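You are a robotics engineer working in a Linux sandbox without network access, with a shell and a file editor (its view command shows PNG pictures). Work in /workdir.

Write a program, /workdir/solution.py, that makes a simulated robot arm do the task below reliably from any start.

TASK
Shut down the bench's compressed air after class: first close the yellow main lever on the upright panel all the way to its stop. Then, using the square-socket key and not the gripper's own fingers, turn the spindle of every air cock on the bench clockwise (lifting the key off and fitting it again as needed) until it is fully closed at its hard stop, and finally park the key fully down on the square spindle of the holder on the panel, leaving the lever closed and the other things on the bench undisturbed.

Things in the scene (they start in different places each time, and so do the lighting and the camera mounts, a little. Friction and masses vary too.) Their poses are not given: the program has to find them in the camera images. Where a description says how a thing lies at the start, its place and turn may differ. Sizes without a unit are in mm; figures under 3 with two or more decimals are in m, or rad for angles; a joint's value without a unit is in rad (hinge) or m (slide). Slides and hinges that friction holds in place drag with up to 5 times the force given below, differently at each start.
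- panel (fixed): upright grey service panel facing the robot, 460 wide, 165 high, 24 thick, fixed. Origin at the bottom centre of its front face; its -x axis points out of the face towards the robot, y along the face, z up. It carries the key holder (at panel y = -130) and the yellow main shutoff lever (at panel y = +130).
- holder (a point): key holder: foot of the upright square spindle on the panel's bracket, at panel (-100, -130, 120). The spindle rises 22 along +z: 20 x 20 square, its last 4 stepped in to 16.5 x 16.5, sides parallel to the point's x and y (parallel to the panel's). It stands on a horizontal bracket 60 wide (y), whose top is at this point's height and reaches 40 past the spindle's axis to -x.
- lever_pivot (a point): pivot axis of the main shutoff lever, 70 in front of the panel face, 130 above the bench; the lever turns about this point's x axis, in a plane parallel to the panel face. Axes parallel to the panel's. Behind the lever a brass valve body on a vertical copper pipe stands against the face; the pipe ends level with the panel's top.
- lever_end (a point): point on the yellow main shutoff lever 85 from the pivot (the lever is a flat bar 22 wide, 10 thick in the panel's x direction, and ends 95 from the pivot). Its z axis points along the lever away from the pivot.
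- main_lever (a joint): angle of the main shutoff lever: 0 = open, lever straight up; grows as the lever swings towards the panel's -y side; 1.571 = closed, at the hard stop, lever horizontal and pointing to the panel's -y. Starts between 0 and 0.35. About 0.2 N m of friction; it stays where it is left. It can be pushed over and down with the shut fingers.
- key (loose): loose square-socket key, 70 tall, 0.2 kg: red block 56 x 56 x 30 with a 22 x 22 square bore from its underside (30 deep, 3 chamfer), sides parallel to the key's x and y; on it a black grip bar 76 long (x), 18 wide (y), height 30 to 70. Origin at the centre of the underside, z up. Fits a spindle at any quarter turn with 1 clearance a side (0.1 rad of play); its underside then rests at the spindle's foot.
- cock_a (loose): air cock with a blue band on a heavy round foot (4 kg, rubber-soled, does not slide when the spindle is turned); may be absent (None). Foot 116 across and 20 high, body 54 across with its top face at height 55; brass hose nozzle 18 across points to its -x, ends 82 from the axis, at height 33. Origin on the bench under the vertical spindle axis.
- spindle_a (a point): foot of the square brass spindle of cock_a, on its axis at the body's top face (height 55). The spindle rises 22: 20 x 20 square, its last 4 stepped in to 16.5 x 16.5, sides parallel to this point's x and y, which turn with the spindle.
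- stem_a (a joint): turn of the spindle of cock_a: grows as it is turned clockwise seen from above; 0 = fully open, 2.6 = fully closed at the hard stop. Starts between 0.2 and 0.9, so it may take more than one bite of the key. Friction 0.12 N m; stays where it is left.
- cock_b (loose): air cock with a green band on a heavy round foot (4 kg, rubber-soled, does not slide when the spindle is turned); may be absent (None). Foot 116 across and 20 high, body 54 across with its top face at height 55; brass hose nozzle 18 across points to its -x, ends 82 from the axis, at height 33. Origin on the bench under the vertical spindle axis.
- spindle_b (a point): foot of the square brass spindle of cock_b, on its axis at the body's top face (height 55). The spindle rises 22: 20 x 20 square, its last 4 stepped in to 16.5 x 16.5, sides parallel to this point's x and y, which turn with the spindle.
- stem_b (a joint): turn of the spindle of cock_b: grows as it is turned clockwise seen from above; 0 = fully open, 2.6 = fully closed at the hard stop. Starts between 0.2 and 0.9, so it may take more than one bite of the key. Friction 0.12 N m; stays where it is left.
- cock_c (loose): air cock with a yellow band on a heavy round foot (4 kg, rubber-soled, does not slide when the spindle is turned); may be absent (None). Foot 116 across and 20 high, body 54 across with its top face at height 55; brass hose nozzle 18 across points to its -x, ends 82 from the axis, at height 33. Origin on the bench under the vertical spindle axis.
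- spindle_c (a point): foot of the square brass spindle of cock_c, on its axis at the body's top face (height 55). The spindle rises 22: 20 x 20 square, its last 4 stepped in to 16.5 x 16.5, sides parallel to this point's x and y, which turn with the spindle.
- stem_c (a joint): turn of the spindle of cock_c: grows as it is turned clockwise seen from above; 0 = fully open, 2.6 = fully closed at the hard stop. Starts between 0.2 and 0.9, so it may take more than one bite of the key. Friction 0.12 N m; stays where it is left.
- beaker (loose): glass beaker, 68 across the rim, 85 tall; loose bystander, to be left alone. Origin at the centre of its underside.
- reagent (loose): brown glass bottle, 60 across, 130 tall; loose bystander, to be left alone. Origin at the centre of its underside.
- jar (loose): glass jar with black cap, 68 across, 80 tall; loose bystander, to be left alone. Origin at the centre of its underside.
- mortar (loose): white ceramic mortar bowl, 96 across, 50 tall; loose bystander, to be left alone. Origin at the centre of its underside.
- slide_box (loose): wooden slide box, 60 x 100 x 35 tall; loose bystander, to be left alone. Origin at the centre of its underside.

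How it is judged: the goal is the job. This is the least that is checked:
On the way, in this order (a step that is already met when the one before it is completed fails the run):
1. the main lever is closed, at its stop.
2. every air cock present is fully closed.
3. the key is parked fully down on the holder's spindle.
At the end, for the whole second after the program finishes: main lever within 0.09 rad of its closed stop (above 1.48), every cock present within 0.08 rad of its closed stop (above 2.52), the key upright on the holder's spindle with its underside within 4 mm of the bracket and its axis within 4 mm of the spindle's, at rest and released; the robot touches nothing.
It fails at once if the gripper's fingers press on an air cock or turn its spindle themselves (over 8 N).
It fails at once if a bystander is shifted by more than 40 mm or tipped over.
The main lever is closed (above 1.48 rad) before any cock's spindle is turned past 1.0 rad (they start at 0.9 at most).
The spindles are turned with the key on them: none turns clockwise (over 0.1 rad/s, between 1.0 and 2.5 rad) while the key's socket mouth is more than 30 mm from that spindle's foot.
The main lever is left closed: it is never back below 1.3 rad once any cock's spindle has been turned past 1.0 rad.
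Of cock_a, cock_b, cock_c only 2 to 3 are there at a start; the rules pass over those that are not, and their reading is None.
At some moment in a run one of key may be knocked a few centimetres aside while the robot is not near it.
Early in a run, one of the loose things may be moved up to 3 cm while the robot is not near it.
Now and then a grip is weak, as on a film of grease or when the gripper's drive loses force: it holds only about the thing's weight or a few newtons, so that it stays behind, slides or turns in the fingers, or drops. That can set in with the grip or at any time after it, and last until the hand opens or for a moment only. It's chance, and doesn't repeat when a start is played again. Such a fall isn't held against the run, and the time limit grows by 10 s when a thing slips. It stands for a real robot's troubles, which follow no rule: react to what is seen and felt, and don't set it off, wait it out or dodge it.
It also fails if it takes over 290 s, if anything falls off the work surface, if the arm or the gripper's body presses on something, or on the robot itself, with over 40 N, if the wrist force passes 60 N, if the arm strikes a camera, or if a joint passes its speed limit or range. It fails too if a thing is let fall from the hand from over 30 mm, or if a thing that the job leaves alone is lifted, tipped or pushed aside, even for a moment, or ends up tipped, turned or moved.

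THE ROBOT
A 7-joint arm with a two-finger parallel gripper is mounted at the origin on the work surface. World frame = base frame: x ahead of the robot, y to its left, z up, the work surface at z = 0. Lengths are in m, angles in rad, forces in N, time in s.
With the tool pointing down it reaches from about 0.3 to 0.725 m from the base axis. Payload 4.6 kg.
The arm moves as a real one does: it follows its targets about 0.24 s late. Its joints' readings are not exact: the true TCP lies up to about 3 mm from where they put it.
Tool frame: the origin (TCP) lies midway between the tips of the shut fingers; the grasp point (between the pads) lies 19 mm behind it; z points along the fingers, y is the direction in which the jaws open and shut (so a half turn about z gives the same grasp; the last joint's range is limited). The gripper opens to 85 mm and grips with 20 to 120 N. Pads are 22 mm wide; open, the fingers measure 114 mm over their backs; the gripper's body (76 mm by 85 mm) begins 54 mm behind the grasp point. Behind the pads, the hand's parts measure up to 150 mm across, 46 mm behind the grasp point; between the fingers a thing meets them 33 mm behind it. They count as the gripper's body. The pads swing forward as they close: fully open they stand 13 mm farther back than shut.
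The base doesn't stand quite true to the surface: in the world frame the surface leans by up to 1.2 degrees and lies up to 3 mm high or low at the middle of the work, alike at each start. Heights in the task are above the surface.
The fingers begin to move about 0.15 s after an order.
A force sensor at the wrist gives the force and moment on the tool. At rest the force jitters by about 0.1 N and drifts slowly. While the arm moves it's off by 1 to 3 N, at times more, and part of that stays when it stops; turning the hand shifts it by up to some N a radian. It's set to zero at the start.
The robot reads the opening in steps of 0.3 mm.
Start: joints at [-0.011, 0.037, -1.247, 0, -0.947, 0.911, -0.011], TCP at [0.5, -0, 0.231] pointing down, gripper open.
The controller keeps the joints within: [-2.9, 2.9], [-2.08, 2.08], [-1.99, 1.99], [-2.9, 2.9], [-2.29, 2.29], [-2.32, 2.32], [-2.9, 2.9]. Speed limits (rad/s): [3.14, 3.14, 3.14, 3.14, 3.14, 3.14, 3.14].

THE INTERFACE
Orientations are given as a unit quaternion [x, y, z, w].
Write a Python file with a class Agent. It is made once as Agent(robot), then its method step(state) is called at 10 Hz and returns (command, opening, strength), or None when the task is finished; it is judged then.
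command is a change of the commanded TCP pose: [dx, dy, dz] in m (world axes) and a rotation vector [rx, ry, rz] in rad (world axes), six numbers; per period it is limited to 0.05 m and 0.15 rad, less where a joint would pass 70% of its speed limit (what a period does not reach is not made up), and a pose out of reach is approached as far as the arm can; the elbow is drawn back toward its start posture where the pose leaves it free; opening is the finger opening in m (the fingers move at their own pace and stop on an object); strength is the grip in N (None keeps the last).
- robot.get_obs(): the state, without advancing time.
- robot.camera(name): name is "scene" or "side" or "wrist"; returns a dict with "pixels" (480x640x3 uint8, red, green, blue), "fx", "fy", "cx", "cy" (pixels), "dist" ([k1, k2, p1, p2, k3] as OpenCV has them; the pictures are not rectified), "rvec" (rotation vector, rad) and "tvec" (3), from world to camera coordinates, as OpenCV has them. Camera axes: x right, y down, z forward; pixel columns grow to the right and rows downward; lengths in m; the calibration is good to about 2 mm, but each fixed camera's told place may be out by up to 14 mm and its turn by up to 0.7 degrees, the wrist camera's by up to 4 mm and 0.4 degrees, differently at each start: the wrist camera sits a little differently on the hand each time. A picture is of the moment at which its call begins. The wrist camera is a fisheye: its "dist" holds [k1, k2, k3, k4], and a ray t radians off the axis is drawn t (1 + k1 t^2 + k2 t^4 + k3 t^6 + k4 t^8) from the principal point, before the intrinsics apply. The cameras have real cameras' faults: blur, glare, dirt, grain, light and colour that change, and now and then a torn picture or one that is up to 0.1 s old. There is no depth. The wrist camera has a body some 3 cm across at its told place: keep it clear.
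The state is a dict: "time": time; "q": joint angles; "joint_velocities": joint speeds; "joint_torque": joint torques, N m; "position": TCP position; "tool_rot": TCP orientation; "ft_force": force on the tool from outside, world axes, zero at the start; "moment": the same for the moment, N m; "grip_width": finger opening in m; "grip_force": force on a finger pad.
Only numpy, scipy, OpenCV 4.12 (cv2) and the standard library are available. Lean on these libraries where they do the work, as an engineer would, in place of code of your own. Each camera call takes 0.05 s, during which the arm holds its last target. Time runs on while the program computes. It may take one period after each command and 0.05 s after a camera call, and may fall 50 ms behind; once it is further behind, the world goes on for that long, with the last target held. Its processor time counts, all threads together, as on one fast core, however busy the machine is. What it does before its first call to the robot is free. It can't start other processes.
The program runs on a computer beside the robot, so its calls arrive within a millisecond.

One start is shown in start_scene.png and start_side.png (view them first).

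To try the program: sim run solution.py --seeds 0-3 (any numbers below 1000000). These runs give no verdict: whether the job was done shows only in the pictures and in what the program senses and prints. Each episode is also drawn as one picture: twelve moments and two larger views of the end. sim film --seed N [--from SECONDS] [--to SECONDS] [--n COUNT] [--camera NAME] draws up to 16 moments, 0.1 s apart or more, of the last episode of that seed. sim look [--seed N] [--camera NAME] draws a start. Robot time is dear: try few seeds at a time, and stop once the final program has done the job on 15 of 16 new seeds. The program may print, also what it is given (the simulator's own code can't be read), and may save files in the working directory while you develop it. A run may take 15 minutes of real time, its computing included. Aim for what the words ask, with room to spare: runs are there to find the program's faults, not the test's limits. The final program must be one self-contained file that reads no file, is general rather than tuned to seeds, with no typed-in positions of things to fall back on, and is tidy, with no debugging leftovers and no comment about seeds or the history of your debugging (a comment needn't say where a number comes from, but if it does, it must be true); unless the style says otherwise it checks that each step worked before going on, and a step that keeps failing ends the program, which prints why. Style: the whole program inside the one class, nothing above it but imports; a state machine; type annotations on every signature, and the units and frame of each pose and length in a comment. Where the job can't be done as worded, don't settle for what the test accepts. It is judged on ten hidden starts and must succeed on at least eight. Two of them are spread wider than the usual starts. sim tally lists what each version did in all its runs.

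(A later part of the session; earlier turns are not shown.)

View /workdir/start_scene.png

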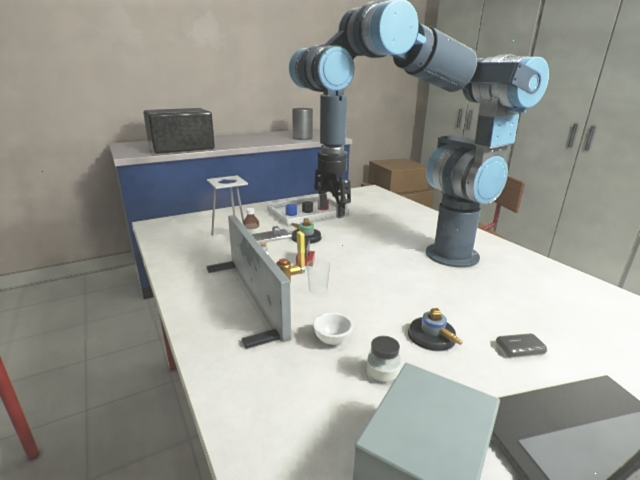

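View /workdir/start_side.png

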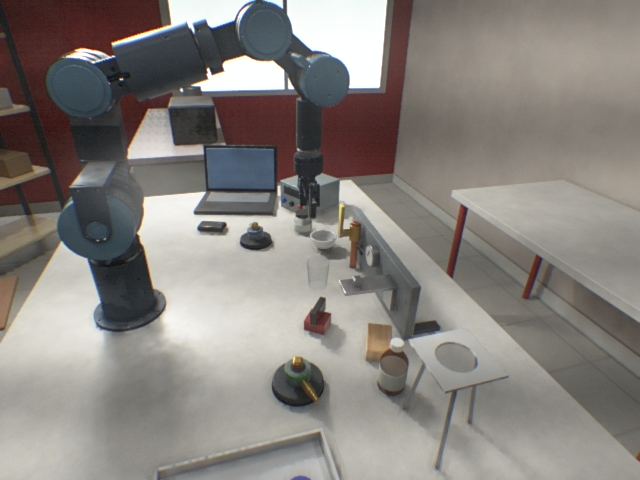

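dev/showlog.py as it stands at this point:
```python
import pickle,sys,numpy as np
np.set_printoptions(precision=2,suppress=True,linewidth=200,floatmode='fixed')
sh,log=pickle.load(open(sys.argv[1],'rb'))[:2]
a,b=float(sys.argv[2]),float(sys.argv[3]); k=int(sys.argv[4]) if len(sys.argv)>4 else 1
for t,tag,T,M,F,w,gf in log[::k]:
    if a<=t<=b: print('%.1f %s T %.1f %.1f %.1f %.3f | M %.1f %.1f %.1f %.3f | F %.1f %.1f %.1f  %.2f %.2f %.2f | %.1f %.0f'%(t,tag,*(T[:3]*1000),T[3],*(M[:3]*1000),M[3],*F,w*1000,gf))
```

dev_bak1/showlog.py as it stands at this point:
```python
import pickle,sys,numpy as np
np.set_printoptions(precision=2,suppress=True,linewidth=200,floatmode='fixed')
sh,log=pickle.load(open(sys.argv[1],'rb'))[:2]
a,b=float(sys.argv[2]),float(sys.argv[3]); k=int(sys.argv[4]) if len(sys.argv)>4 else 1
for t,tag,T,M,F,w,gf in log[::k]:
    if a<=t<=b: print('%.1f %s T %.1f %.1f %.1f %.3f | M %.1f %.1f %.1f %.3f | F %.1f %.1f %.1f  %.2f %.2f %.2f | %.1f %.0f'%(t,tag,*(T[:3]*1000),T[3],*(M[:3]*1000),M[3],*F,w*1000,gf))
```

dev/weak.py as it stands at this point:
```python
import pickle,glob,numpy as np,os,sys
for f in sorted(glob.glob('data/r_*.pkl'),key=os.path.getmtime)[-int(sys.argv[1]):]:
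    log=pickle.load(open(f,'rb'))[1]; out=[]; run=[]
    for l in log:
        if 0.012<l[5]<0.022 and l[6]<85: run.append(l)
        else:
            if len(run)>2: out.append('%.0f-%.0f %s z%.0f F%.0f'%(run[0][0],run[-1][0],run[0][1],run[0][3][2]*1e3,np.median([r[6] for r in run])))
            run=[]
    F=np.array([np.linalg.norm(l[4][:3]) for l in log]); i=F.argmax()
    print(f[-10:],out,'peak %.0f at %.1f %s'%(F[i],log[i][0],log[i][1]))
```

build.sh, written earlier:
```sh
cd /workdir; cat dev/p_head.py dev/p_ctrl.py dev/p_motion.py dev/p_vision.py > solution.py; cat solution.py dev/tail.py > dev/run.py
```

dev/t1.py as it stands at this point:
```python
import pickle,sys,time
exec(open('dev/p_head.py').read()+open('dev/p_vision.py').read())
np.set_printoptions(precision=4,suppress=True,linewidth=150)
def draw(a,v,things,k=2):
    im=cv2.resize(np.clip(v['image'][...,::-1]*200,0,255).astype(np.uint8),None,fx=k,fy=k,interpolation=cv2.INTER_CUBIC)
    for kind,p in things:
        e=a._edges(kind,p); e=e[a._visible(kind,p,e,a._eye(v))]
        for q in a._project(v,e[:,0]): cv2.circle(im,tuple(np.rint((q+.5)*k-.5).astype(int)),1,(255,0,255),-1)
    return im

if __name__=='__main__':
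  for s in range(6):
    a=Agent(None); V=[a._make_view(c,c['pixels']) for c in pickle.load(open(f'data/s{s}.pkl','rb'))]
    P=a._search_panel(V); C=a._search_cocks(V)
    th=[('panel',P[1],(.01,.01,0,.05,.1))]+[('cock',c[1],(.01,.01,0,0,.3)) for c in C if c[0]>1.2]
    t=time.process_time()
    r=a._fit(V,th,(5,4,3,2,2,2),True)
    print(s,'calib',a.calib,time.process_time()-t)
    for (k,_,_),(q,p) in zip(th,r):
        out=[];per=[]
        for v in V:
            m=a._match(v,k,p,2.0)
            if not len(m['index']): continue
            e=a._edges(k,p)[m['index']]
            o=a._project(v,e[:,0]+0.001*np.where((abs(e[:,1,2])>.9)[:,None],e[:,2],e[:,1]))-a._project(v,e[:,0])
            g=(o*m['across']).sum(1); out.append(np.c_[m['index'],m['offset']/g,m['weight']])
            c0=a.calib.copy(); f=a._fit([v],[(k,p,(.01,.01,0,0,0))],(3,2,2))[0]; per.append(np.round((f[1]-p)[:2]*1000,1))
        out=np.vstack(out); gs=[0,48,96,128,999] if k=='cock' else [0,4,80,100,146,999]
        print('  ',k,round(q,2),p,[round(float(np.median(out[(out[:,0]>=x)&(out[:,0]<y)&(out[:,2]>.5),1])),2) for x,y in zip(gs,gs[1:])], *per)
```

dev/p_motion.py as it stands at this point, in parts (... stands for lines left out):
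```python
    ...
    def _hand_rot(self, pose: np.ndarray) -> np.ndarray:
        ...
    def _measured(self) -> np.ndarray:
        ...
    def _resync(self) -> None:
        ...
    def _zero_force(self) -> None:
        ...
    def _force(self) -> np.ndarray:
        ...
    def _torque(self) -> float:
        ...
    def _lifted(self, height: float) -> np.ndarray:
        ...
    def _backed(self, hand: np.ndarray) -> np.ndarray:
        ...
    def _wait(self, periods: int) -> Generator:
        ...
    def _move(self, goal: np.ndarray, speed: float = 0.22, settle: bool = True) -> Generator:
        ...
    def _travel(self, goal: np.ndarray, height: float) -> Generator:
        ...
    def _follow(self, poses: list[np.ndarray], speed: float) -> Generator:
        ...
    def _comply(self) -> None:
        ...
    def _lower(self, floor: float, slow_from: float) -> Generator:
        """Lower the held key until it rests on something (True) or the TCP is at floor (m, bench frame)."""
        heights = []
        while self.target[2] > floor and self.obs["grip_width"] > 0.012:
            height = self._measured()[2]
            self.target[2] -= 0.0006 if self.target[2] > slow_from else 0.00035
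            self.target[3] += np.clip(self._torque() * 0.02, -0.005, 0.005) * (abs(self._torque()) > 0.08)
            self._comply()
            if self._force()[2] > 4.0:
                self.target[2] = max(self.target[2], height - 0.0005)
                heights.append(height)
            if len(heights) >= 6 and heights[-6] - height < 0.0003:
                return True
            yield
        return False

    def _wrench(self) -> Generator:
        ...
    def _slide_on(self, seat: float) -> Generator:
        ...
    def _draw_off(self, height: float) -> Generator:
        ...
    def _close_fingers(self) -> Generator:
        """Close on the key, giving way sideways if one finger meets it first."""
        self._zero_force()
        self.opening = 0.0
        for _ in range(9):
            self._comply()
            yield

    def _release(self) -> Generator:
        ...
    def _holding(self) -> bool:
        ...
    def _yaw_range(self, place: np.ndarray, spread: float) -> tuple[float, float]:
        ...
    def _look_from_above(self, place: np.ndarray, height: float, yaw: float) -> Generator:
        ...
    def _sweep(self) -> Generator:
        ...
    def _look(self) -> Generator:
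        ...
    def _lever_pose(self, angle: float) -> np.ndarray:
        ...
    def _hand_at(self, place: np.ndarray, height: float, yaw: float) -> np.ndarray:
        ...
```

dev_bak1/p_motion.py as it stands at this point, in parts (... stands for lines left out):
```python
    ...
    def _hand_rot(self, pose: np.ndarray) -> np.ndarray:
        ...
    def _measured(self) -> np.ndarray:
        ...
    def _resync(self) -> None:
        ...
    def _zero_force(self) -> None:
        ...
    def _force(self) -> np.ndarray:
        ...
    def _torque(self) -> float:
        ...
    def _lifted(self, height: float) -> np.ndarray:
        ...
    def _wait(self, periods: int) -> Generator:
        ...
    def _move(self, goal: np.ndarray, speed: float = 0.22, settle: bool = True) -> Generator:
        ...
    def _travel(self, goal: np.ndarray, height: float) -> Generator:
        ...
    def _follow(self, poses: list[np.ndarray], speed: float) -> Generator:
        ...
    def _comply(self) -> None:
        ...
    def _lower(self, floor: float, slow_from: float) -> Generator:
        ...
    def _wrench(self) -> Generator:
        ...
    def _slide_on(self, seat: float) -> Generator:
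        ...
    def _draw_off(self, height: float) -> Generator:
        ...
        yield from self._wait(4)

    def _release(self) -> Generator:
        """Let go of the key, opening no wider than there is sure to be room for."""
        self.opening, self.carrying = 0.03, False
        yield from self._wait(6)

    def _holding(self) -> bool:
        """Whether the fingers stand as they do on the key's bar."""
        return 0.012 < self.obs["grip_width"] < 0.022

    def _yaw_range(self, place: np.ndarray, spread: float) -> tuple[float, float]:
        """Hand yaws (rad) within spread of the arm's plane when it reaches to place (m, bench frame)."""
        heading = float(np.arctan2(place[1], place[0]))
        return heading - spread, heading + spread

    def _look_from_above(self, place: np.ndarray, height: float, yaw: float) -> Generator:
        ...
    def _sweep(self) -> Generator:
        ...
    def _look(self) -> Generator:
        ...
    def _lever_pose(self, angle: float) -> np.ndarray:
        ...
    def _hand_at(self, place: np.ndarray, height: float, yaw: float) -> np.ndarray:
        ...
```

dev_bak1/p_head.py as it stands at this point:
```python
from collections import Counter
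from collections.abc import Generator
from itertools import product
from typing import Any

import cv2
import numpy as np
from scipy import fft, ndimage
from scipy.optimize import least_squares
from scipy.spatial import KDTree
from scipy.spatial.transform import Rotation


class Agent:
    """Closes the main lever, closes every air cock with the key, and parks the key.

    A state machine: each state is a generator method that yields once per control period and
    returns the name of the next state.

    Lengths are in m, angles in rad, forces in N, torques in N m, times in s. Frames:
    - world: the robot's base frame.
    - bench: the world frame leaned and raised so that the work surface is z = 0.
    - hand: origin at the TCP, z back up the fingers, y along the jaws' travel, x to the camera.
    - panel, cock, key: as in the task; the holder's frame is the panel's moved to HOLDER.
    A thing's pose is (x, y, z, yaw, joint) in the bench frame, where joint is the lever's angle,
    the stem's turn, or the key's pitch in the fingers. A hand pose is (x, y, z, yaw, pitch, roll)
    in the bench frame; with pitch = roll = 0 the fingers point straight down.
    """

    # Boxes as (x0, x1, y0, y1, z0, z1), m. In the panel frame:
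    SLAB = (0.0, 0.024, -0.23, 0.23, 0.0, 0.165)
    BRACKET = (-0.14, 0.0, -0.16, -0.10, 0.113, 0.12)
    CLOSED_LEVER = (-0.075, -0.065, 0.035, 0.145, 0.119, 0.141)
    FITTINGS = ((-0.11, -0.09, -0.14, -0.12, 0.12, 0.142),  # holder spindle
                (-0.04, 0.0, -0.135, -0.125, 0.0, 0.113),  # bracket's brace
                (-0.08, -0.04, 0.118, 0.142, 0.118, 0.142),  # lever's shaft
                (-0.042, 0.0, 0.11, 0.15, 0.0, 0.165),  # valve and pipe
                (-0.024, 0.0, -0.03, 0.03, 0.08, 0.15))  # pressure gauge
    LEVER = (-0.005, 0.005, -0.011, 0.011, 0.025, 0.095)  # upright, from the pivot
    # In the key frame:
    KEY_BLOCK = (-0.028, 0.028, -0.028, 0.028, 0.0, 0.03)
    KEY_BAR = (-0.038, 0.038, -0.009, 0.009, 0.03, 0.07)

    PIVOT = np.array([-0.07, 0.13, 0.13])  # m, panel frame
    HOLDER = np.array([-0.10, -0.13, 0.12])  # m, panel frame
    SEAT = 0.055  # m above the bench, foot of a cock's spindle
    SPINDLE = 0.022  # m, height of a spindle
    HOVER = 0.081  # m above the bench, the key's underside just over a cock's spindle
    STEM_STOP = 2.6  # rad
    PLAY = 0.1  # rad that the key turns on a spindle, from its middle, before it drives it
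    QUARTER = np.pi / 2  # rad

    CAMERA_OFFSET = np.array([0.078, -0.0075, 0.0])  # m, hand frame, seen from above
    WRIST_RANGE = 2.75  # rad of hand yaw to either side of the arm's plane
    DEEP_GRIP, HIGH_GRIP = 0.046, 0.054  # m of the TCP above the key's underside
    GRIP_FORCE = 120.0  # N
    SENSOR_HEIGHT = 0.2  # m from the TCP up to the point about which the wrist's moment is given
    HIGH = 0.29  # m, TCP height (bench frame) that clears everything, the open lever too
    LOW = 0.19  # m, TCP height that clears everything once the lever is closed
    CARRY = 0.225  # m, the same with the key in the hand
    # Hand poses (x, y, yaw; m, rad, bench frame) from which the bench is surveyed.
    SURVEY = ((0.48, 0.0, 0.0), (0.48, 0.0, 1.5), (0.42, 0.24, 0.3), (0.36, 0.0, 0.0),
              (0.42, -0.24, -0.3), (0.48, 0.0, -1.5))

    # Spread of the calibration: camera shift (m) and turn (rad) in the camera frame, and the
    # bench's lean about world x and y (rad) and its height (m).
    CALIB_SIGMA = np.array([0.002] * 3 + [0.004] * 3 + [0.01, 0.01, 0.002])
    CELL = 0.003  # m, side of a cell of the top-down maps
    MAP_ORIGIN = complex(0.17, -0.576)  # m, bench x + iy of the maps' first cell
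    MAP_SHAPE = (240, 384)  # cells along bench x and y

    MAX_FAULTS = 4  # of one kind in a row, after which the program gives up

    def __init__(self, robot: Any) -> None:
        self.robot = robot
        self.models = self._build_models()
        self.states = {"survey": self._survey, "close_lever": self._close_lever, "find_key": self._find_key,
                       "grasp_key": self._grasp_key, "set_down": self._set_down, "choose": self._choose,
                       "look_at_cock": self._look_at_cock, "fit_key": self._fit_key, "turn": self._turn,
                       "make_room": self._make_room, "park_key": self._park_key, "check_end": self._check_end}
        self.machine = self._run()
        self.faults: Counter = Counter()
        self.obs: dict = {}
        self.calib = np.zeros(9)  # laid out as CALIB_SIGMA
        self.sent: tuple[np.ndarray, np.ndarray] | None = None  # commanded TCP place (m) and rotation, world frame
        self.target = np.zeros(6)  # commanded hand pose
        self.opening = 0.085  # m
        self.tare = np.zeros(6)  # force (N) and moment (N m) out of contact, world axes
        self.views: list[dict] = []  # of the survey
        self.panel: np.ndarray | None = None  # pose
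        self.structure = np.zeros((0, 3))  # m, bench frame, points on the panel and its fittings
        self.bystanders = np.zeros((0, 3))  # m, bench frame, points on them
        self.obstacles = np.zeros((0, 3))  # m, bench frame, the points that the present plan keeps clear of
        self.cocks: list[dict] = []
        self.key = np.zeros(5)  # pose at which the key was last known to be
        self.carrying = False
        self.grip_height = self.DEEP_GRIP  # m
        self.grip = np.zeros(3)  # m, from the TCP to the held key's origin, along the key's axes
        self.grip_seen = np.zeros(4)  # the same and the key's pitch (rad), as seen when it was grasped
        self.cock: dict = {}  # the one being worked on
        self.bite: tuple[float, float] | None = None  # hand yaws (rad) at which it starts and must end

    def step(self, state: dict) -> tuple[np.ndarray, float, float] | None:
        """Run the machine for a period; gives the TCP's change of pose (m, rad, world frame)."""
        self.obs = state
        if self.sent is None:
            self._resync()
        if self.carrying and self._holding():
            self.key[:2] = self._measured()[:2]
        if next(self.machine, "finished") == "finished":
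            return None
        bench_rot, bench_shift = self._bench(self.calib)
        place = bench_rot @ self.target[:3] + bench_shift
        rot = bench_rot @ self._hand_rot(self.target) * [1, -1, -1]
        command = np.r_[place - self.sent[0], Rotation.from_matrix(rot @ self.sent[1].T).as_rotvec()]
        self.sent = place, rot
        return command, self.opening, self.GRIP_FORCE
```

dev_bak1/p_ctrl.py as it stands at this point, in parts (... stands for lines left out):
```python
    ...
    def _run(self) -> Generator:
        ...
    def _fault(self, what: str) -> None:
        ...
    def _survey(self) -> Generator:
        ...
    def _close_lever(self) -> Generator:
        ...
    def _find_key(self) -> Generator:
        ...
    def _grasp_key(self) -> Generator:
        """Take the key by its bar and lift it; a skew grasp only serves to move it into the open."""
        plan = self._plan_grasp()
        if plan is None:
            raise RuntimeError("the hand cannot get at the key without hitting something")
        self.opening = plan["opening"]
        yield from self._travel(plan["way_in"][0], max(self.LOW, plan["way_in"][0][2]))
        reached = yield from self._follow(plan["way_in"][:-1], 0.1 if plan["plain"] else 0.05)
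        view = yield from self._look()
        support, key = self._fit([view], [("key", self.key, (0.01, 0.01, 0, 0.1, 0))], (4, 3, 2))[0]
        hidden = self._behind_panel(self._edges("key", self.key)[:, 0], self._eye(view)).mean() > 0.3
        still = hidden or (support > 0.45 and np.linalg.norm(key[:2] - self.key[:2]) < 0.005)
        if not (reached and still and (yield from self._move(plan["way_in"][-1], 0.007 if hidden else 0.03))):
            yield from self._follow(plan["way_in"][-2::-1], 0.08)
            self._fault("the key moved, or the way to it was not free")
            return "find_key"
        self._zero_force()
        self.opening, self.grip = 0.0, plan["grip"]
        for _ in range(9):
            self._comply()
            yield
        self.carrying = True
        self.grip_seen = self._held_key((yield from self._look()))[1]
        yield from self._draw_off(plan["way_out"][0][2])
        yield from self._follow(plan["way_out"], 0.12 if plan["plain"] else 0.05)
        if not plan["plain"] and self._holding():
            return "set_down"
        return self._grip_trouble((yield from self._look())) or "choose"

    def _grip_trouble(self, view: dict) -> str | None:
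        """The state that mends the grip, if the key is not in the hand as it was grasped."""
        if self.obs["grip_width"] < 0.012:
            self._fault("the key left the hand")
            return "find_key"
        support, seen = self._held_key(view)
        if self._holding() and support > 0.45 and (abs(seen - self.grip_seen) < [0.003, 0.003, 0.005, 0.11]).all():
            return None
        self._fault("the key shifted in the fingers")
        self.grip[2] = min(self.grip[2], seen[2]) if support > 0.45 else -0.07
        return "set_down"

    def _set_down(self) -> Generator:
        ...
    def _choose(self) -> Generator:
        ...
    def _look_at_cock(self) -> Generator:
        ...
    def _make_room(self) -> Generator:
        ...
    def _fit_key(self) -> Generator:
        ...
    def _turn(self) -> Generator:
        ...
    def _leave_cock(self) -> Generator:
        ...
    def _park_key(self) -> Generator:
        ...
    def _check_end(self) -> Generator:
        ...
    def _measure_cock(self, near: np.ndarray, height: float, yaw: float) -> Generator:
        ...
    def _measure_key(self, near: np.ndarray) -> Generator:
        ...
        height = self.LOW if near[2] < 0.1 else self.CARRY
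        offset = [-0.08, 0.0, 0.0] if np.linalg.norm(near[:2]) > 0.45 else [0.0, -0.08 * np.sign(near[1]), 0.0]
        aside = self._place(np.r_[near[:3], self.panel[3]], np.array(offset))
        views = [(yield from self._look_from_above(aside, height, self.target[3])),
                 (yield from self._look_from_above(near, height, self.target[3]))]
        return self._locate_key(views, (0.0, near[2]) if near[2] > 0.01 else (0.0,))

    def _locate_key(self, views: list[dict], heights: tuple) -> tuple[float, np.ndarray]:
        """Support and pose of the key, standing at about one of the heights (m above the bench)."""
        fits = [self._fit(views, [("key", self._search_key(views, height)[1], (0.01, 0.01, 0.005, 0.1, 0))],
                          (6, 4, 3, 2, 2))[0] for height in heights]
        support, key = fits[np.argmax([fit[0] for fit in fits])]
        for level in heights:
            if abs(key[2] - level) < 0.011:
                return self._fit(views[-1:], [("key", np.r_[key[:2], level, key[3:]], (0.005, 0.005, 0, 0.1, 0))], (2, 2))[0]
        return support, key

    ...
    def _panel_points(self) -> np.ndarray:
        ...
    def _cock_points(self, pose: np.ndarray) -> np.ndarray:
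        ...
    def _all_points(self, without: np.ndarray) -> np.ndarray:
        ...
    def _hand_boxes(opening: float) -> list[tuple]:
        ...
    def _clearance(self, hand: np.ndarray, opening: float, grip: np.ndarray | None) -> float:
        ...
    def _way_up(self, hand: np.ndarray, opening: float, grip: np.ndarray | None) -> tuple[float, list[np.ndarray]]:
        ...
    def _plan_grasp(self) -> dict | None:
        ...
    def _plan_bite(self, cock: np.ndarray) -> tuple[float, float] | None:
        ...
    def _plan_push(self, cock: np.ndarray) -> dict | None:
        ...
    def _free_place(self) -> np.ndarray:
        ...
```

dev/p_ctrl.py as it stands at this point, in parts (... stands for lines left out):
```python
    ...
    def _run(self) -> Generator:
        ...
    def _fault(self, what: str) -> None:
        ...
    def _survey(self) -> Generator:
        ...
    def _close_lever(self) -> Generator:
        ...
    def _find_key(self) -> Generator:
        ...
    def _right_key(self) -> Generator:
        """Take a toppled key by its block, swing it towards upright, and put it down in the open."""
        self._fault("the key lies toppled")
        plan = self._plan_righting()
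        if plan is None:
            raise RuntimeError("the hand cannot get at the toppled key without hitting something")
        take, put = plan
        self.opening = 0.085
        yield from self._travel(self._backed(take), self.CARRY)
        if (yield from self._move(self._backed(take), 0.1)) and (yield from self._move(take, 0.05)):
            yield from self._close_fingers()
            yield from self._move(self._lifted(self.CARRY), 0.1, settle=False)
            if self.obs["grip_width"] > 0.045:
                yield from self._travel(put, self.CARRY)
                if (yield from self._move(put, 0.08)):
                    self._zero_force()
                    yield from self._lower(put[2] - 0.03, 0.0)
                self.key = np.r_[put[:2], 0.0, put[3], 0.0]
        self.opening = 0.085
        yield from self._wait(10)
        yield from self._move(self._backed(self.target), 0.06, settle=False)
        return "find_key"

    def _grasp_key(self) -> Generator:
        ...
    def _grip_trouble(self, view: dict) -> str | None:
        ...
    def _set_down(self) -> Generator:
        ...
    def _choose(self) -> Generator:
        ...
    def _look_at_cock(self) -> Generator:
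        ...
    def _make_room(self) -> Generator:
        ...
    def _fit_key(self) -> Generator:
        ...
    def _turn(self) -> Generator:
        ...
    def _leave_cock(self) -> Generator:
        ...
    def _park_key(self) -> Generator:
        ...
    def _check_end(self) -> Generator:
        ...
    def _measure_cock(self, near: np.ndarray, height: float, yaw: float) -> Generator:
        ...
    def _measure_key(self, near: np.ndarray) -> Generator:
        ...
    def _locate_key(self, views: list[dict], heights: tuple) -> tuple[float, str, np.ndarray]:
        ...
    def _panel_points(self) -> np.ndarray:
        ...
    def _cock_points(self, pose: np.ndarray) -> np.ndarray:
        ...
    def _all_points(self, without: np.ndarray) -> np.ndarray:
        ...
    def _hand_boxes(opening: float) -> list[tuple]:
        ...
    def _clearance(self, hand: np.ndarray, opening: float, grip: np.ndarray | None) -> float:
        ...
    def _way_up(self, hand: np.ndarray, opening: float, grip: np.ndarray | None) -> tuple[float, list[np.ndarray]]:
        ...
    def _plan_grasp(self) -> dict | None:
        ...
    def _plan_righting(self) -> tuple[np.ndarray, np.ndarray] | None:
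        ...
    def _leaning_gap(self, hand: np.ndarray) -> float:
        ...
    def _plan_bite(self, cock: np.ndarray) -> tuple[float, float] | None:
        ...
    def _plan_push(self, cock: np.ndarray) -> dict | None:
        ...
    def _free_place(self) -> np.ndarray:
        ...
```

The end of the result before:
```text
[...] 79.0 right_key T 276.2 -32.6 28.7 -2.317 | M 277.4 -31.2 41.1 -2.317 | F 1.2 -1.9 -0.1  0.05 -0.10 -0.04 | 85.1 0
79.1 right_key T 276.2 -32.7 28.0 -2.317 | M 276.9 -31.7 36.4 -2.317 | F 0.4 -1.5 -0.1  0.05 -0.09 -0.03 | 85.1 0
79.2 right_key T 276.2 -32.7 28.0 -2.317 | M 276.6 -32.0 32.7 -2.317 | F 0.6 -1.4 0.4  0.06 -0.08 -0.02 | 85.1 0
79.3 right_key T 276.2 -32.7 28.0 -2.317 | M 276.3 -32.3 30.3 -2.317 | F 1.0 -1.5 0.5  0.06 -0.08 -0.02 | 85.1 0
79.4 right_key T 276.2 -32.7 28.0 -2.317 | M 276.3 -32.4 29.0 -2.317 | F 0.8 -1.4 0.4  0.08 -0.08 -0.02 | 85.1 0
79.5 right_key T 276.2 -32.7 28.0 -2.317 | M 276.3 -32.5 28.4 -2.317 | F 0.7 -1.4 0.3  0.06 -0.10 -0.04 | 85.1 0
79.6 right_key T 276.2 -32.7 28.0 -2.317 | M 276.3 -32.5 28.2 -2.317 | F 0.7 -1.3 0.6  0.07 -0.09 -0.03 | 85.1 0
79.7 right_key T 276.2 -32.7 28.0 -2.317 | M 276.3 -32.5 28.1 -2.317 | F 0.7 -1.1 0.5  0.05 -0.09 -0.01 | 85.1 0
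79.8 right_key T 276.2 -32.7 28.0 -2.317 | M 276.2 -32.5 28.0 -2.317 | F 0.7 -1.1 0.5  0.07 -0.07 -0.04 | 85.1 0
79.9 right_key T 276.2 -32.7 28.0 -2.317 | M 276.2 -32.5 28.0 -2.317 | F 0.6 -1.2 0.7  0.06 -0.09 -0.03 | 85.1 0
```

```bash
cd /workdir && python3 dev/showlog.py data/r_219770367869.pkl 105.7 107.2 1; for s in "883975 112.2 113.4" "763475 86.8 88" "493537 92 93.2"; do set -- $s; echo; python3 dev/showlog.py data/r_*$1.pkl $2 $3 1; done; python3 dev/showlog.py data/r_219770367873.pkl 26 28 1
```

```text
105.8 right_key T 263.3 -231.0 27.3 -2.207 | M 263.2 -231.2 27.4 -2.207 | F 0.5 -1.9 0.3  -0.34 0.28 -0.04 | 85.1 0
105.8 right_key T 263.3 -231.0 27.3 -2.207 | M 263.3 -231.1 27.3 -2.207 | F 0.3 -1.7 0.4  -0.35 0.28 -0.05 | 85.1 0
106.0 right_key T 263.3 -231.0 27.3 -2.207 | M 263.3 -231.1 27.3 -2.207 | F 0.5 -1.8 0.6  -0.34 0.27 -0.03 | 85.1 0
106.0 right_key T 263.3 -231.0 27.3 -2.207 | M 263.3 -231.1 27.3 -2.207 | F 0.5 -1.7 0.4  -0.35 0.27 -0.03 | 85.1 0
106.2 right_key T 263.3 -231.0 27.3 -2.207 | M 263.3 -231.1 27.3 -2.207 | F 0.4 -1.8 0.6  -0.36 0.27 -0.05 | 79.5 0
106.2 right_key T 263.1 -231.2 27.3 -2.207 | M 263.8 -230.9 28.1 -2.206 | F -5.0 -6.8 42.9  2.86 -1.84 0.12 | 66.2 115
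106.3 right_key T 263.3 -231.1 27.3 -2.207 | M 264.6 -230.0 29.5 -2.204 | F 5.0 0.9 42.0  3.97 -3.74 -0.33 | 54.1 131
106.5 right_key T 263.2 -231.0 27.3 -2.207 | M 264.8 -230.0 29.6 -2.203 | F -0.9 1.6 34.4  3.42 -2.23 0.30 | 54.1 132
106.5 right_key T 263.2 -230.9 27.3 -2.207 | M 264.7 -230.0 29.6 -2.203 | F -0.9 1.6 34.4  3.42 -2.21 0.30 | 54.1 132
106.7 right_key T 263.2 -230.9 27.3 -2.207 | M 264.7 -230.0 29.6 -2.203 | F -0.8 1.6 34.4  3.42 -2.24 0.30 | 54.1 132
106.8 right_key T 263.1 -230.8 27.3 -2.207 | M 264.7 -230.0 29.6 -2.203 | F -0.9 1.5 34.4  3.40 -2.22 0.30 | 54.1 132
106.8 right_key T 263.1 -230.8 28.3 -2.207 | M 264.8 -230.0 29.6 -2.203 | F -0.8 1.4 34.0  3.39 -2.23 0.29 | 54.1 132
107.0 right_key T 263.1 -230.8 31.3 -2.207 | M 264.7 -230.0 29.6 -2.203 | F -0.4 0.5 32.1  3.04 -2.18 0.18 | 54.1 132
107.0 right_key T 263.1 -230.8 36.2 -2.207 | M 264.7 -230.0 29.6 -2.203 | F 0.2 1.8 23.3  2.40 -1.60 0.22 | 54.1 133
107.2 right_key T 263.1 -230.8 43.0 -2.207 | M 264.5 -230.5 29.9 -2.203 | F 0.8 -0.3 5.3  0.37 -0.26 -0.00 | 54.1 135

112.3 grasp_key T 297.6 -184.6 54.0 1.004 | M 297.4 -184.3 54.1 1.004 | F -0.4 0.3 0.5  -0.01 -0.02 -0.02 | 33.9 0
112.4 grasp_key T 297.6 -184.6 54.0 1.004 | M 297.4 -184.3 54.0 1.004 | F -0.4 0.2 0.3  -0.01 -0.02 -0.01 | 33.9 0
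112.5 grasp_key T 297.6 -184.6 54.0 1.004 | M 297.4 -184.3 54.0 1.004 | F -0.4 0.2 0.3  0.02 -0.02 -0.01 | 33.9 0
112.6 grasp_key T 297.6 -184.6 54.0 1.004 | M 297.4 -184.3 54.0 1.004 | F -0.4 0.2 0.3  0.01 -0.03 0.00 | 28.0 0
112.7 grasp_key T 297.3 -184.4 54.0 1.004 | M 297.5 -184.3 54.4 1.004 | F -8.2 6.2 40.4  0.97 1.50 -0.09 | 15.0 119
112.8 grasp_key T 297.3 -184.4 54.0 1.004 | M 297.6 -184.4 54.4 1.004 | F -1.2 0.8 21.7  0.05 0.17 -0.02 | 15.0 118
112.9 grasp_key T 297.3 -184.4 54.0 1.004 | M 297.6 -184.4 54.4 1.004 | F -2.3 1.5 22.8  0.16 0.36 -0.05 | 15.0 118
113.0 grasp_key T 297.3 -184.4 54.0 1.004 | M 297.6 -184.4 54.4 1.004 | F -1.6 1.1 21.7  0.10 0.28 -0.03 | 15.0 118
113.1 grasp_key T 297.3 -184.4 54.0 1.004 | M 297.6 -184.4 54.4 1.004 | F -1.3 0.9 19.8  0.07 0.21 -0.03 | 15.0 117
113.2 grasp_key T 297.3 -184.4 54.0 1.004 | M 297.6 -184.4 54.4 1.004 | F -1.1 0.8 19.1  0.05 0.17 -0.04 | 15.0 117
113.3 grasp_key T 297.3 -184.4 54.0 1.004 | M 297.6 -184.4 54.4 1.004 | F -1.0 0.7 18.7  0.04 0.15 -0.02 | 15.0 117
113.4 grasp_key T 297.3 -184.4 56.0 1.003 | M 297.6 -184.4 54.4 1.004 | F -1.1 0.7 18.5  0.06 0.17 -0.03 | 15.0 117

86.8 grasp_key T 296.6 -5.9 54.0 1.021 | M 296.7 -5.9 54.1 1.021 | F -0.3 0.1 0.3  -0.01 -0.02 0.00 | 33.9 0
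86.9 grasp_key T 296.6 -5.9 54.0 1.021 | M 296.7 -5.9 54.0 1.021 | F -0.1 0.1 0.3  0.01 -0.03 0.00 | 33.9 0
87.0 grasp_key T 296.6 -5.9 54.0 1.021 | M 296.6 -5.9 54.0 1.021 | F -0.2 0.1 0.3  0.01 -0.02 0.03 | 33.9 0
87.1 grasp_key T 296.6 -5.9 54.0 1.021 | M 296.6 -5.9 54.0 1.021 | F -0.2 0.1 0.3  0.01 -0.02 0.01 | 28.0 0
87.2 grasp_key T 296.2 -5.9 54.0 1.021 | M 296.7 -5.9 54.3 1.021 | F -11.0 0.0 44.9  -0.25 1.80 0.04 | 15.0 119
87.3 grasp_key T 296.2 -5.9 54.0 1.021 | M 296.8 -5.9 54.3 1.021 | F -1.0 0.0 23.4  -0.15 -0.02 0.03 | 15.0 117
87.4 grasp_key T 296.2 -5.9 54.0 1.021 | M 296.8 -5.9 54.3 1.021 | F -1.8 -0.0 24.9  -0.15 0.14 0.05 | 15.0 118
87.5 grasp_key T 296.2 -5.9 54.0 1.021 | M 296.8 -5.9 54.3 1.021 | F -1.0 0.1 28.4  -0.14 -0.00 0.03 | 15.0 118
87.6 grasp_key T 296.2 -5.9 54.0 1.021 | M 296.8 -5.9 54.3 1.021 | F -0.8 0.1 27.9  -0.12 -0.05 0.01 | 15.0 118
87.7 grasp_key T 296.2 -5.9 54.0 1.021 | M 296.8 -5.9 54.3 1.021 | F -0.6 0.2 27.8  -0.16 -0.07 0.03 | 15.0 118
87.8 grasp_key T 296.2 -5.9 54.0 1.021 | M 296.8 -5.9 54.3 1.021 | F -0.6 0.2 27.8  -0.15 -0.07 0.03 | 15.0 118
87.9 grasp_key T 296.2 -5.9 56.0 1.022 | M 296.8 -5.9 54.3 1.021 | F -0.5 0.2 27.8  -0.13 -0.08 0.02 | 15.0 118

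92.1 grasp_key T 346.9 51.8 54.0 1.610 | M 347.0 51.8 54.0 1.610 | F -0.5 0.7 0.3  -0.01 -0.01 0.00 | 33.9 0
92.2 grasp_key T 346.9 51.8 54.0 1.610 | M 347.0 51.8 54.0 1.610 | F -0.4 0.6 0.2  -0.00 0.01 0.01 | 33.9 0
92.3 grasp_key T 346.9 51.8 54.0 1.610 | M 347.0 51.8 54.0 1.610 | F -0.4 0.6 0.1  -0.00 -0.01 0.01 | 28.0 0
92.4 grasp_key T 346.6 51.8 54.0 1.610 | M 347.1 51.8 54.4 1.610 | F -9.7 0.2 42.6  -0.22 1.79 -0.05 | 15.0 117
92.5 grasp_key T 346.6 51.8 54.0 1.610 | M 347.2 51.9 54.4 1.610 | F -1.8 0.4 22.3  -0.10 0.25 -0.01 | 15.0 118
92.6 grasp_key T 346.6 51.8 54.0 1.610 | M 347.2 51.9 54.4 1.610 | F -2.8 0.3 23.0  -0.11 0.44 -0.02 | 15.0 118
92.7 grasp_key T 346.6 51.8 54.0 1.610 | M 347.2 51.9 54.4 1.610 | F -2.2 0.4 22.0  -0.11 0.35 -0.00 | 15.0 118
92.8 grasp_key T 346.6 51.8 54.0 1.610 | M 347.2 51.9 54.4 1.610 | F -1.7 0.4 20.0  -0.07 0.28 -0.01 | 15.0 117
92.9 grasp_key T 346.6 51.8 54.0 1.610 | M 347.2 51.9 54.4 1.610 | F -1.6 0.4 19.0  -0.07 0.25 -0.02 | 14.7 117
93.0 grasp_key T 346.6 51.8 54.0 1.610 | M 347.2 51.9 54.4 1.610 | F -1.5 0.4 18.7  -0.06 0.25 -0.01 | 14.7 117
93.1 grasp_key T 346.6 51.8 56.0 1.610 | M 347.2 51.9 54.4 1.610 | F -1.5 0.4 18.4  -0.06 0.22 -0.01 | 14.7 117
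26.1 close_lever T 554.3 82.7 143.2 -0.025 | M 554.7 81.4 146.3 -0.026 | F -0.6 -11.8 16.7  -2.51 0.10 0.01 | 0.0 8
26.1 close_lever T 554.3 82.7 142.9 -0.025 | M 554.7 81.4 146.0 -0.026 | F -0.6 -11.8 16.7  -2.50 0.09 -0.01 | 0.0 8
26.2 close_lever T 554.3 82.6 142.5 -0.025 | M 554.7 81.3 145.7 -0.026 | F -0.5 -12.0 16.5  -2.53 0.10 0.02 | 0.0 8
26.4 close_lever T 554.3 82.5 142.2 -0.025 | M 554.8 81.2 145.3 -0.026 | F -0.4 -12.1 16.4  -2.54 0.10 0.00 | 0.0 8
26.4 close_lever T 554.3 82.5 141.8 -0.025 | M 554.7 81.1 145.0 -0.026 | F -0.5 -12.3 16.6  -2.55 0.10 0.01 | 0.0 8
26.6 close_lever T 554.3 82.4 141.4 -0.025 | M 554.8 81.1 144.6 -0.026 | F -0.4 -12.6 16.5  -2.58 0.07 0.01 | 0.0 8
26.6 close_lever T 554.3 82.4 141.1 -0.025 | M 554.8 81.0 144.2 -0.026 | F -0.5 -12.4 16.4  -2.58 0.10 0.00 | 0.0 8
26.8 close_lever T 554.3 82.3 140.7 -0.025 | M 554.8 80.9 143.9 -0.026 | F -0.7 -12.6 16.4  -2.57 0.09 -0.01 | 0.0 8
26.9 close_lever T 554.3 82.2 140.4 -0.025 | M 554.8 80.9 143.5 -0.027 | F -0.6 -12.9 16.4  -2.57 0.08 0.02 | 0.0 8
26.9 close_lever T 554.3 82.2 140.0 -0.025 | M 554.8 80.8 143.2 -0.026 | F -0.6 -12.4 16.4  -2.52 0.09 -0.00 | 0.0 8
27.1 close_lever T 554.3 82.1 139.6 -0.025 | M 554.8 80.8 142.8 -0.026 | F -0.6 -12.0 16.5  -2.45 0.09 0.01 | 0.0 8
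27.1 close_lever T 554.3 82.1 139.3 -0.025 | M 554.8 80.8 142.5 -0.026 | F -1.5 -11.0 20.2  -2.25 0.29 -0.00 | 0.0 10
27.2 close_lever T 554.3 82.1 138.9 -0.025 | M 554.8 80.8 142.4 -0.026 | F -2.9 -10.8 25.0  -2.20 0.56 -0.01 | 0.0 13
27.4 close_lever T 554.3 82.1 144.8 -0.025 | M 554.9 80.8 142.3 -0.026 | F -4.3 -10.5 30.1  -2.18 0.86 -0.01 | 0.0 15
27.4 close_lever T 554.3 82.1 158.9 -0.025 | M 554.9 80.7 142.3 -0.026 | F -5.7 -10.3 33.9  -2.13 1.11 -0.00 | 0.0 17
27.6 close_lever T 554.3 82.1 173.1 -0.025 | M 554.8 80.8 142.6 -0.026 | F -2.4 -5.7 6.1  -1.12 0.37 -0.01 | 0.0 3
27.6 close_lever T 554.3 82.1 178.9 -0.025 | M 554.4 81.2 146.5 -0.026 | F -0.5 0.4 -1.4  0.03 0.02 -0.02 | 0.0 0
27.8 close_lever T 554.3 82.1 181.7 -0.025 | M 554.1 81.4 156.5 -0.026 | F 0.2 -0.2 -0.8  0.00 0.01 -0.01 | 0.0 0
27.9 close_lever T 554.3 82.1 187.2 -0.025 | M 554.6 81.7 167.2 -0.025 | F 0.2 0.4 -0.1  0.03 -0.01 0.00 | 0.0 0
27.9 close_lever T 554.3 82.1 190.0 -0.025 | M 554.6 81.9 174.6 -0.025 | F -0.4 0.1 -0.8  0.01 0.01 -0.01 | 0.0 0
```

```bash
cd /workdir && python3 - <<'E'
def sub(f,a,b,n=1):
    s=open(f).read(); assert s.count(a)>=1,(f,a); open(f,'w').write(s.replace(a,b) if n==0 else s.replace(a,b,n))
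c='dev/p_ctrl.py'; m='dev/p_motion.py'; h='dev/p_head.py'; v='dev/p_vision.py'
sub(m,'''        """Close on the key, giving way sideways if one finger meets it first."""
        self._zero_force()
        self.opening = 0.0
        for _ in range(9):
            self._comply()
            yield
''','''        """Close gently on the key, ease it up and squeeze; if the grip feels weak, put it back and grip anew.

        The pads swing forward as they squeeze, which would press a resting key hard onto its support.
        """
        opening, height = self.opening, self.target[2]
        self._zero_force()
        while True:
            self.opening = 0.0
            for period in range(16):
                self.strength = float(np.interp(period, (8, 11), (self.SOFT_GRIP, self.FIRM_GRIP)))
                self.target[2] = height + np.interp(period, (5, 8), (0.0, 0.003))
                self._comply()
                yield
            if self._firm() or self._empty():
                return
            self._fault("the grip feels weak")
            self.target[2], self.opening = height, opening
            yield from self._wait(8)
''')
sub(m,'''    def _holding(self) -> bool:
        """Whether the fingers stand as they do on the key's bar."""
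        return 0.012 < self.obs["grip_width"] < 0.022
''','''    def _empty(self) -> bool:
        """Whether the fingers have shut further than the key lets them."""
        return self.obs["grip_width"] < 0.012

    def _firm(self) -> bool:
        """Whether the pads press about as hard as they should."""
        return self.obs["grip_force"] > 0.65 * self.FIRM_GRIP

    def _holding(self) -> bool:
        """Whether the fingers grip firmly and stand as they do on the key's bar."""
        return self._firm() and not self._empty() and self.obs["grip_width"] < 0.022
''')
sub(m,'self.obs["grip_width"] > 0.012:','not self._empty():')
sub(h,'''    GRIP_FORCE = 120.0  # N''','''    SOFT_GRIP, FIRM_GRIP = 25.0, 120.0  # N''')
sub(h,'''self.opening, self.GRIP_FORCE''','''self.opening, self.strength''')
sub(h,'''        self.tare =''','''        self.strength = self.FIRM_GRIP  # N
        self.tare =''')
sub(h,'''if self.carrying and self._holding():''','''if self.carrying and not self._empty():''')
sub(h,'MAX_FAULTS = 4  # of one kind in a row, after which','MAX_FAULTS = 5  # of one kind since a cock was last closed, after which')
sub(c,'if self.obs["grip_width"] < 0.012:','if self._empty():')
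sub(c,'self.obs["grip_width"] > 0.012','not self._empty()',0)
sub(c,'''self._fault("the key shifted in the fingers")''','''self._fault("the grip is weak or the key shifted in it")''')
sub(c,'''        if (yield from self._move(self._backed(take), 0.1)) and (yield from self._move(take, 0.05)):
            yield from self._close_fingers()
            yield from self._move(self._lifted(self.CARRY), 0.1, settle=False)
            if self.obs["grip_width"] > 0.045:
''','''        reached = yield from self._move(self._backed(take), 0.1)
        if reached and (yield from self._key_still_there()) and (yield from self._move(take, 0.03)):
            yield from self._close_fingers()
            yield from self._move(self._lifted(self.CARRY), 0.1, settle=False)
            if self.obs["grip_width"] > 0.045:
''')
sub(c,'''        view = yield from self._look()
        support, key = self._fit([view], [("key", self.key, (0.01, 0.01, 0, 0.1, 0))], (4, 3, 2))[0]
        hidden = self._behind_panel(self._edges("key", self.key)[:, 0], self._eye(view)).mean() > 0.3
        still = hidden or (support > 0.45 and np.linalg.norm(key[:2] - self.key[:2]) < 0.005)
        if not (reached and still and (yield from self._move(plan["way_in"][-1], 0.007 if hidden else 0.03))):
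''','''        still = yield from self._key_still_there()
        speed = 0.007 if still is None else 0.03
        if not (reached and still is not False and (yield from self._move(plan["way_in"][-1], speed))):
''')
sub(c,'''    def _locate_key(''','''    def _key_still_there(self) -> Generator:
        """A last look before the fingers go around the key: True, False, or None if the panel hides it."""
        view = yield from self._look()
        if self._behind_panel(self._edges(self.key_kind, self.key)[:, 0], self._eye(view)).mean() > 0.3:
            return None
        support, key = self._fit([view], [(self.key_kind, self.key, (0.01, 0.01, 0, 0.1, 0))], (4, 3, 2))[0]
        return bool(support > 0.45 and np.linalg.norm(key[:2] - self.key[:2]) < 0.005)

    def _locate_key(''')
sub(c,'''        if reached and (yield from self._key_still_there()) and (yield from self._move(take, 0.03)):''',
'''        if reached and (yield from self._key_still_there()) is not False and (yield from self._move(take, 0.03)):''')
E
sed -i 's/s.n<2 and/s.n<1 and/; s/if s.n>=1 and s.tag==.fit_key. and (s.n==2 or st\[.time.\]>100) and not s.hold/if False/' dev/droptail.py; cat dev/droptail.py
sh dev/build.sh; cat dev/run.py dev/droptail.py > dev/drop.py; sim run dev/drop.py --seeds 100,104 > out.txt 2>&1; cut -c1-220 out.txt; python3 dev/weak.py 2
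```

```text
Logged=Agent
class Agent(Logged):
    n=0; hold=0; last=0
    def step(s,st):
        r=super().step(st)
        if r is None: return r
        if s.n<1 and s.carrying and s._holding() and s.tag=='look_at_cock' and st['time']>s.last+12 and np.linalg.norm(r[0][:2])>0.004 and s.log[-6][1]==s.tag:
            s.n+=1; s.hold=5; s.last=st['time']; print('INJECT drop',round(st['time']),st['position'])
        if s.hold: s.hold-=1; return r[0],0.022,r[2]
        if False: pickle.dump((s.shots,s.log),open(s.name,'wb')); print(s.name); return None
        return r
seed 100: ran (199.28 s, 7.13 s of it while the program computed)
  peaks (forces smoothed over 0.04 s; joint_speed as a share of its limit): {'wrist_N': 29.24, 'joint_speed': 0.49}
  printed:
    0 survey -> close_lever [ 0.6976  0.0024  0.     -0.0163  0.2304] calib [ 0.0018  0.0026 -0.0007  0.0004 -0.0033  0.0107 -0.0041  0.001   0.0015] cocks [[-0.269, 0.077], [-0.209, -0.373], [-0.179, 0.305]]
    14 close_lever -> find_key 1.560
    29 find_key -> grasp_key [ 0.5592 -0.1115  0.      3.0655  0.    ] (0.95, 'key', array([ 0.5592, -0.1115,  0.    ,  3.0655,  0.    ]))
    36 grasp_key -> set_down [ 0.025  0.    -0.046] [ 0.025  0.    -0.046  0.   ]
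    61 set_down -> find_key 
    69 find_key -> grasp_key [ 0.3322 -0.1105  0.      3.0511  0.    ] (0.92, 'key', array([ 0.3322, -0.1105,  0.    ,  3.0511,  0.    ]))
    72 grasp_key -> choose [-0.     0.    -0.046] [-0.0016  0.0007 -0.0496  0.0067]
    INJECT drop 86 [ 0.336  -0.1038  0.227 ]
    88 s: the key left the hand
    85 look_at_cock -> find_key [0.4295 0.084  0.     1.84   0.818 ] sup 0.91 stops 0 bite None held (0.77, array([ 0.7, -0.2,  0.9, -3.8]))
    88 find_key -> grasp_key [ 0.3449 -0.0902  0.      0.3238  0.    ] (0.9, 'key', array([ 0.3449, -0.0902,  0.    ,  0.3238,  0.    ]))
    94 grasp_key -> choose [ 0.     0.    -0.046] [-0.0021  0.0007 -0.0491  0.0165]
    107 look_at_cock -> fit_key [0.4296 0.0839 0.     1.84   0.8043] sup 0.91 stops 0 bite [ 1.0357 -1.16  ] held (0.73, array([  0.7,  -0.4,   1. , -17.5]))
    110 fit_key -> turn at 0.055 off [ 0.3  0.1  0.  -0.2  0. ]
    120 turn -> look_at_cock peakM 0.63
    128 look_at_cock -> choose [0.4298 0.0838 0.     1.84   2.5856] sup 0.90 stops 1 bite [ 1.0357 -1.16  ] held (0.78, array([  1. ,  -0.3,   0.6, -11.3]))
    130 look_at_cock -> fit_key [0.5241 0.3103 0.     3.94   0.7487] sup 0.90 stops 0 bite [ 1.6205 -0.6308] held (0.74, array([  0.5,  -0.3,   1.2, -14.8]))
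    134 fit_key -> turn at 0.055 off [ 0.4  0.2  0.  -5.2  0. ]
    144 turn -> look_at_cock peakM 0.81
    153 look_at_cock -> choose [0.5245 0.3105 0.     3.96   2.6052] sup 0.88 stops 1 bite [ 1.6205 -0.6308] held (0.78, array([  1.2,  -0.3,   0.4, -12.5]))
    155 look_at_cock -> fit_key [ 0.4817 -0.3672  0.      0.6     0.4341] sup 0.94 stops 0 bite [ 0.1659 -2.4   ] held (0.76, array([ 0.7, -0.3,  0.6, -5.8]))
    159 fit_key -> turn at 0.055 off [-0.1  0.1  0.   0.3  0. ]
    169 turn -> look_at_cock peakM 0.81
    178 look_at_cock -> choose [ 0.4822 -0.3676  0.      0.58    2.6079] sup 0.91 stops 1 bite [ 0.1659 -2.4   ] held (0.78, array([-0.5, -0.4,  0.5,  7.7]))
    180 park_key -> check_end at  off [0.4 0.1 0.  0.5 0. ]
    194 check_end -> done [ 0.5958 -0.1274  0.12   -1.5871  0.    ] (0.8, 'key', array([ 0.5965, -0.1264,  0.12  ,  1.5626,  0.    ]))
    /workdir/data/r_220031516912.pkl
seed 104: ran (188.74 s, 5.19 s of it while the program computed)
  peaks (forces smoothed over 0.04 s; joint_speed as a share of its limit): {'wrist_N': 31.39, 'joint_speed': 0.49}
  printed:
    0 survey -> close_lever [ 0.6641 -0.044   0.      0.0546  0.0656] calib [ 0.0008  0.0013 -0.0018 -0.0015 -0.0019  0.0054 -0.0052  0.0021  0.0021] cocks [[-0.087, 0.04], [-0.151, -0.213], [-0.149, 0.268]]
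    14 close_lever -> find_key 1.543
    30 find_key -> grasp_key [0.3827 0.4208 0.     2.5132 0.    ] (0.84, 'key', array([0.3827, 0.4208, 0.    , 2.5132, 0.    ]))
    38 grasp_key -> choose [-0.     0.    -0.054] [ 0.0005  0.0005 -0.0589 -0.0673]
    INJECT drop 51 [0.3858 0.4156 0.2254]
    55 s: the key left the hand
    51 look_at_cock -> find_key [0.5009 0.2145 0.     4.4    0.233 ] sup 0.86 stops 0 bite None held (0.73, array([ 0.2,  0.1, -1.9, 26.3]))
    55 find_key -> grasp_key [0.3885 0.4005 0.     2.8129 0.    ] (0.86, 'key', array([0.3885, 0.4005, 0.    , 2.8129, 0.    ]))
    61 grasp_key -> choose [-0.     0.    -0.054] [ 0.0004  0.0004 -0.0599 -0.0403]
    76 look_at_cock -> fit_key [0.5009 0.2146 0.     4.4    0.2362] sup 0.86 stops 0 bite [ 1.0222 -1.7416] held (0.88, array([-1.7,  0.2,  0.5, 14. ]))
    80 fit_key -> turn at 0.055 off [ 0.5 -0.2  0.  -0.4  0. ]
    90 turn -> look_at_cock peakM 0.46
    99 look_at_cock -> choose [0.5005 0.215  0.     4.42   2.6182] sup 0.91 stops 1 bite [ 1.0222 -1.7416] held (0.79, array([ -0.4,   0.1,  -0.2, -15.5]))
    101 look_at_cock -> make_room [ 0.5753 -0.0096  0.      1.58    0.5418] sup 0.87 stops 0 bite None held (0.75, array([-2.1,  0.3,  0.2, 57.7]))
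    104 s: a cock stands too close to the panel's fittings for the key and is slid clear
    104 make_room -> look_at_cock (0.39, array([ 1.6,  0.8,  3.7, 19.9]))
    123 look_at_cock -> fit_key [ 0.58   -0.0559  0.      1.56    0.5441] sup 0.88 stops 0 bite [ 1.0159 -1.4262] held (0.77, array([-1.5,  0.2,  0.7, 52.6]))
    125 fit_key -> turn at 0.055 off [ 0.3 -0.8  0.  -0.   0. ]
    135 turn -> look_at_cock peakM 0.46
    145 look_at_cock -> choose [ 0.5799 -0.0558  0.      1.6     2.6016] sup 0.89 stops 1 bite [ 1.0159 -1.4262] held (0.79, array([ -0.1,   0.1,  -0.4, -23.6]))
    146 look_at_cock -> fit_key [ 0.5249 -0.2653  0.      5.86    0.8856] sup 0.85 stops 0 bite [ 0.262  -1.8524] held (0.82, array([-1.4,  0.1, -0.2, 47.8]))
    150 fit_key -> turn at 0.055 off [-0.1 -0.5  0.  -9.3  0. ]
    160 turn -> look_at_cock peakM 0.80
    169 look_at_cock -> choose [ 0.5249 -0.265   0.      5.82    2.5785] sup 0.92 stops 1 bite [ 0.262  -1.8524] held (0.93, array([-1.8, -0.1, -0.3, 15.2]))
    171 park_key -> check_end at  off [0.2 0.1 0.  0.2 0. ]
    184 check_end -> done [ 0.5719 -0.1802  0.12   -1.5162  0.    ] (0.81, 'key', array([ 0.5726, -0.1799,  0.12  ,  1.6261,  0.    ]))
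    /workdir/data/r_220031516644.pkl
seed 100 drawn, picture: /workdir/pics/film_52_100.png
seed 104 drawn, picture: /workdir/pics/film_52_104.png
2 run
516644.pkl ['45-45 grasp_key z54 F27', '52-52 look_at_cock z225 F0', '70-70 grasp_key z54 F27'] peak 33 at 113.9 make_room
516912.pkl ['51-52 grasp_key z46 F28', '79-80 grasp_key z46 F27', '86-87 look_at_cock z224 F0', '101-102 grasp_key z46 F28'] peak 31 at 67.6 set_down
```

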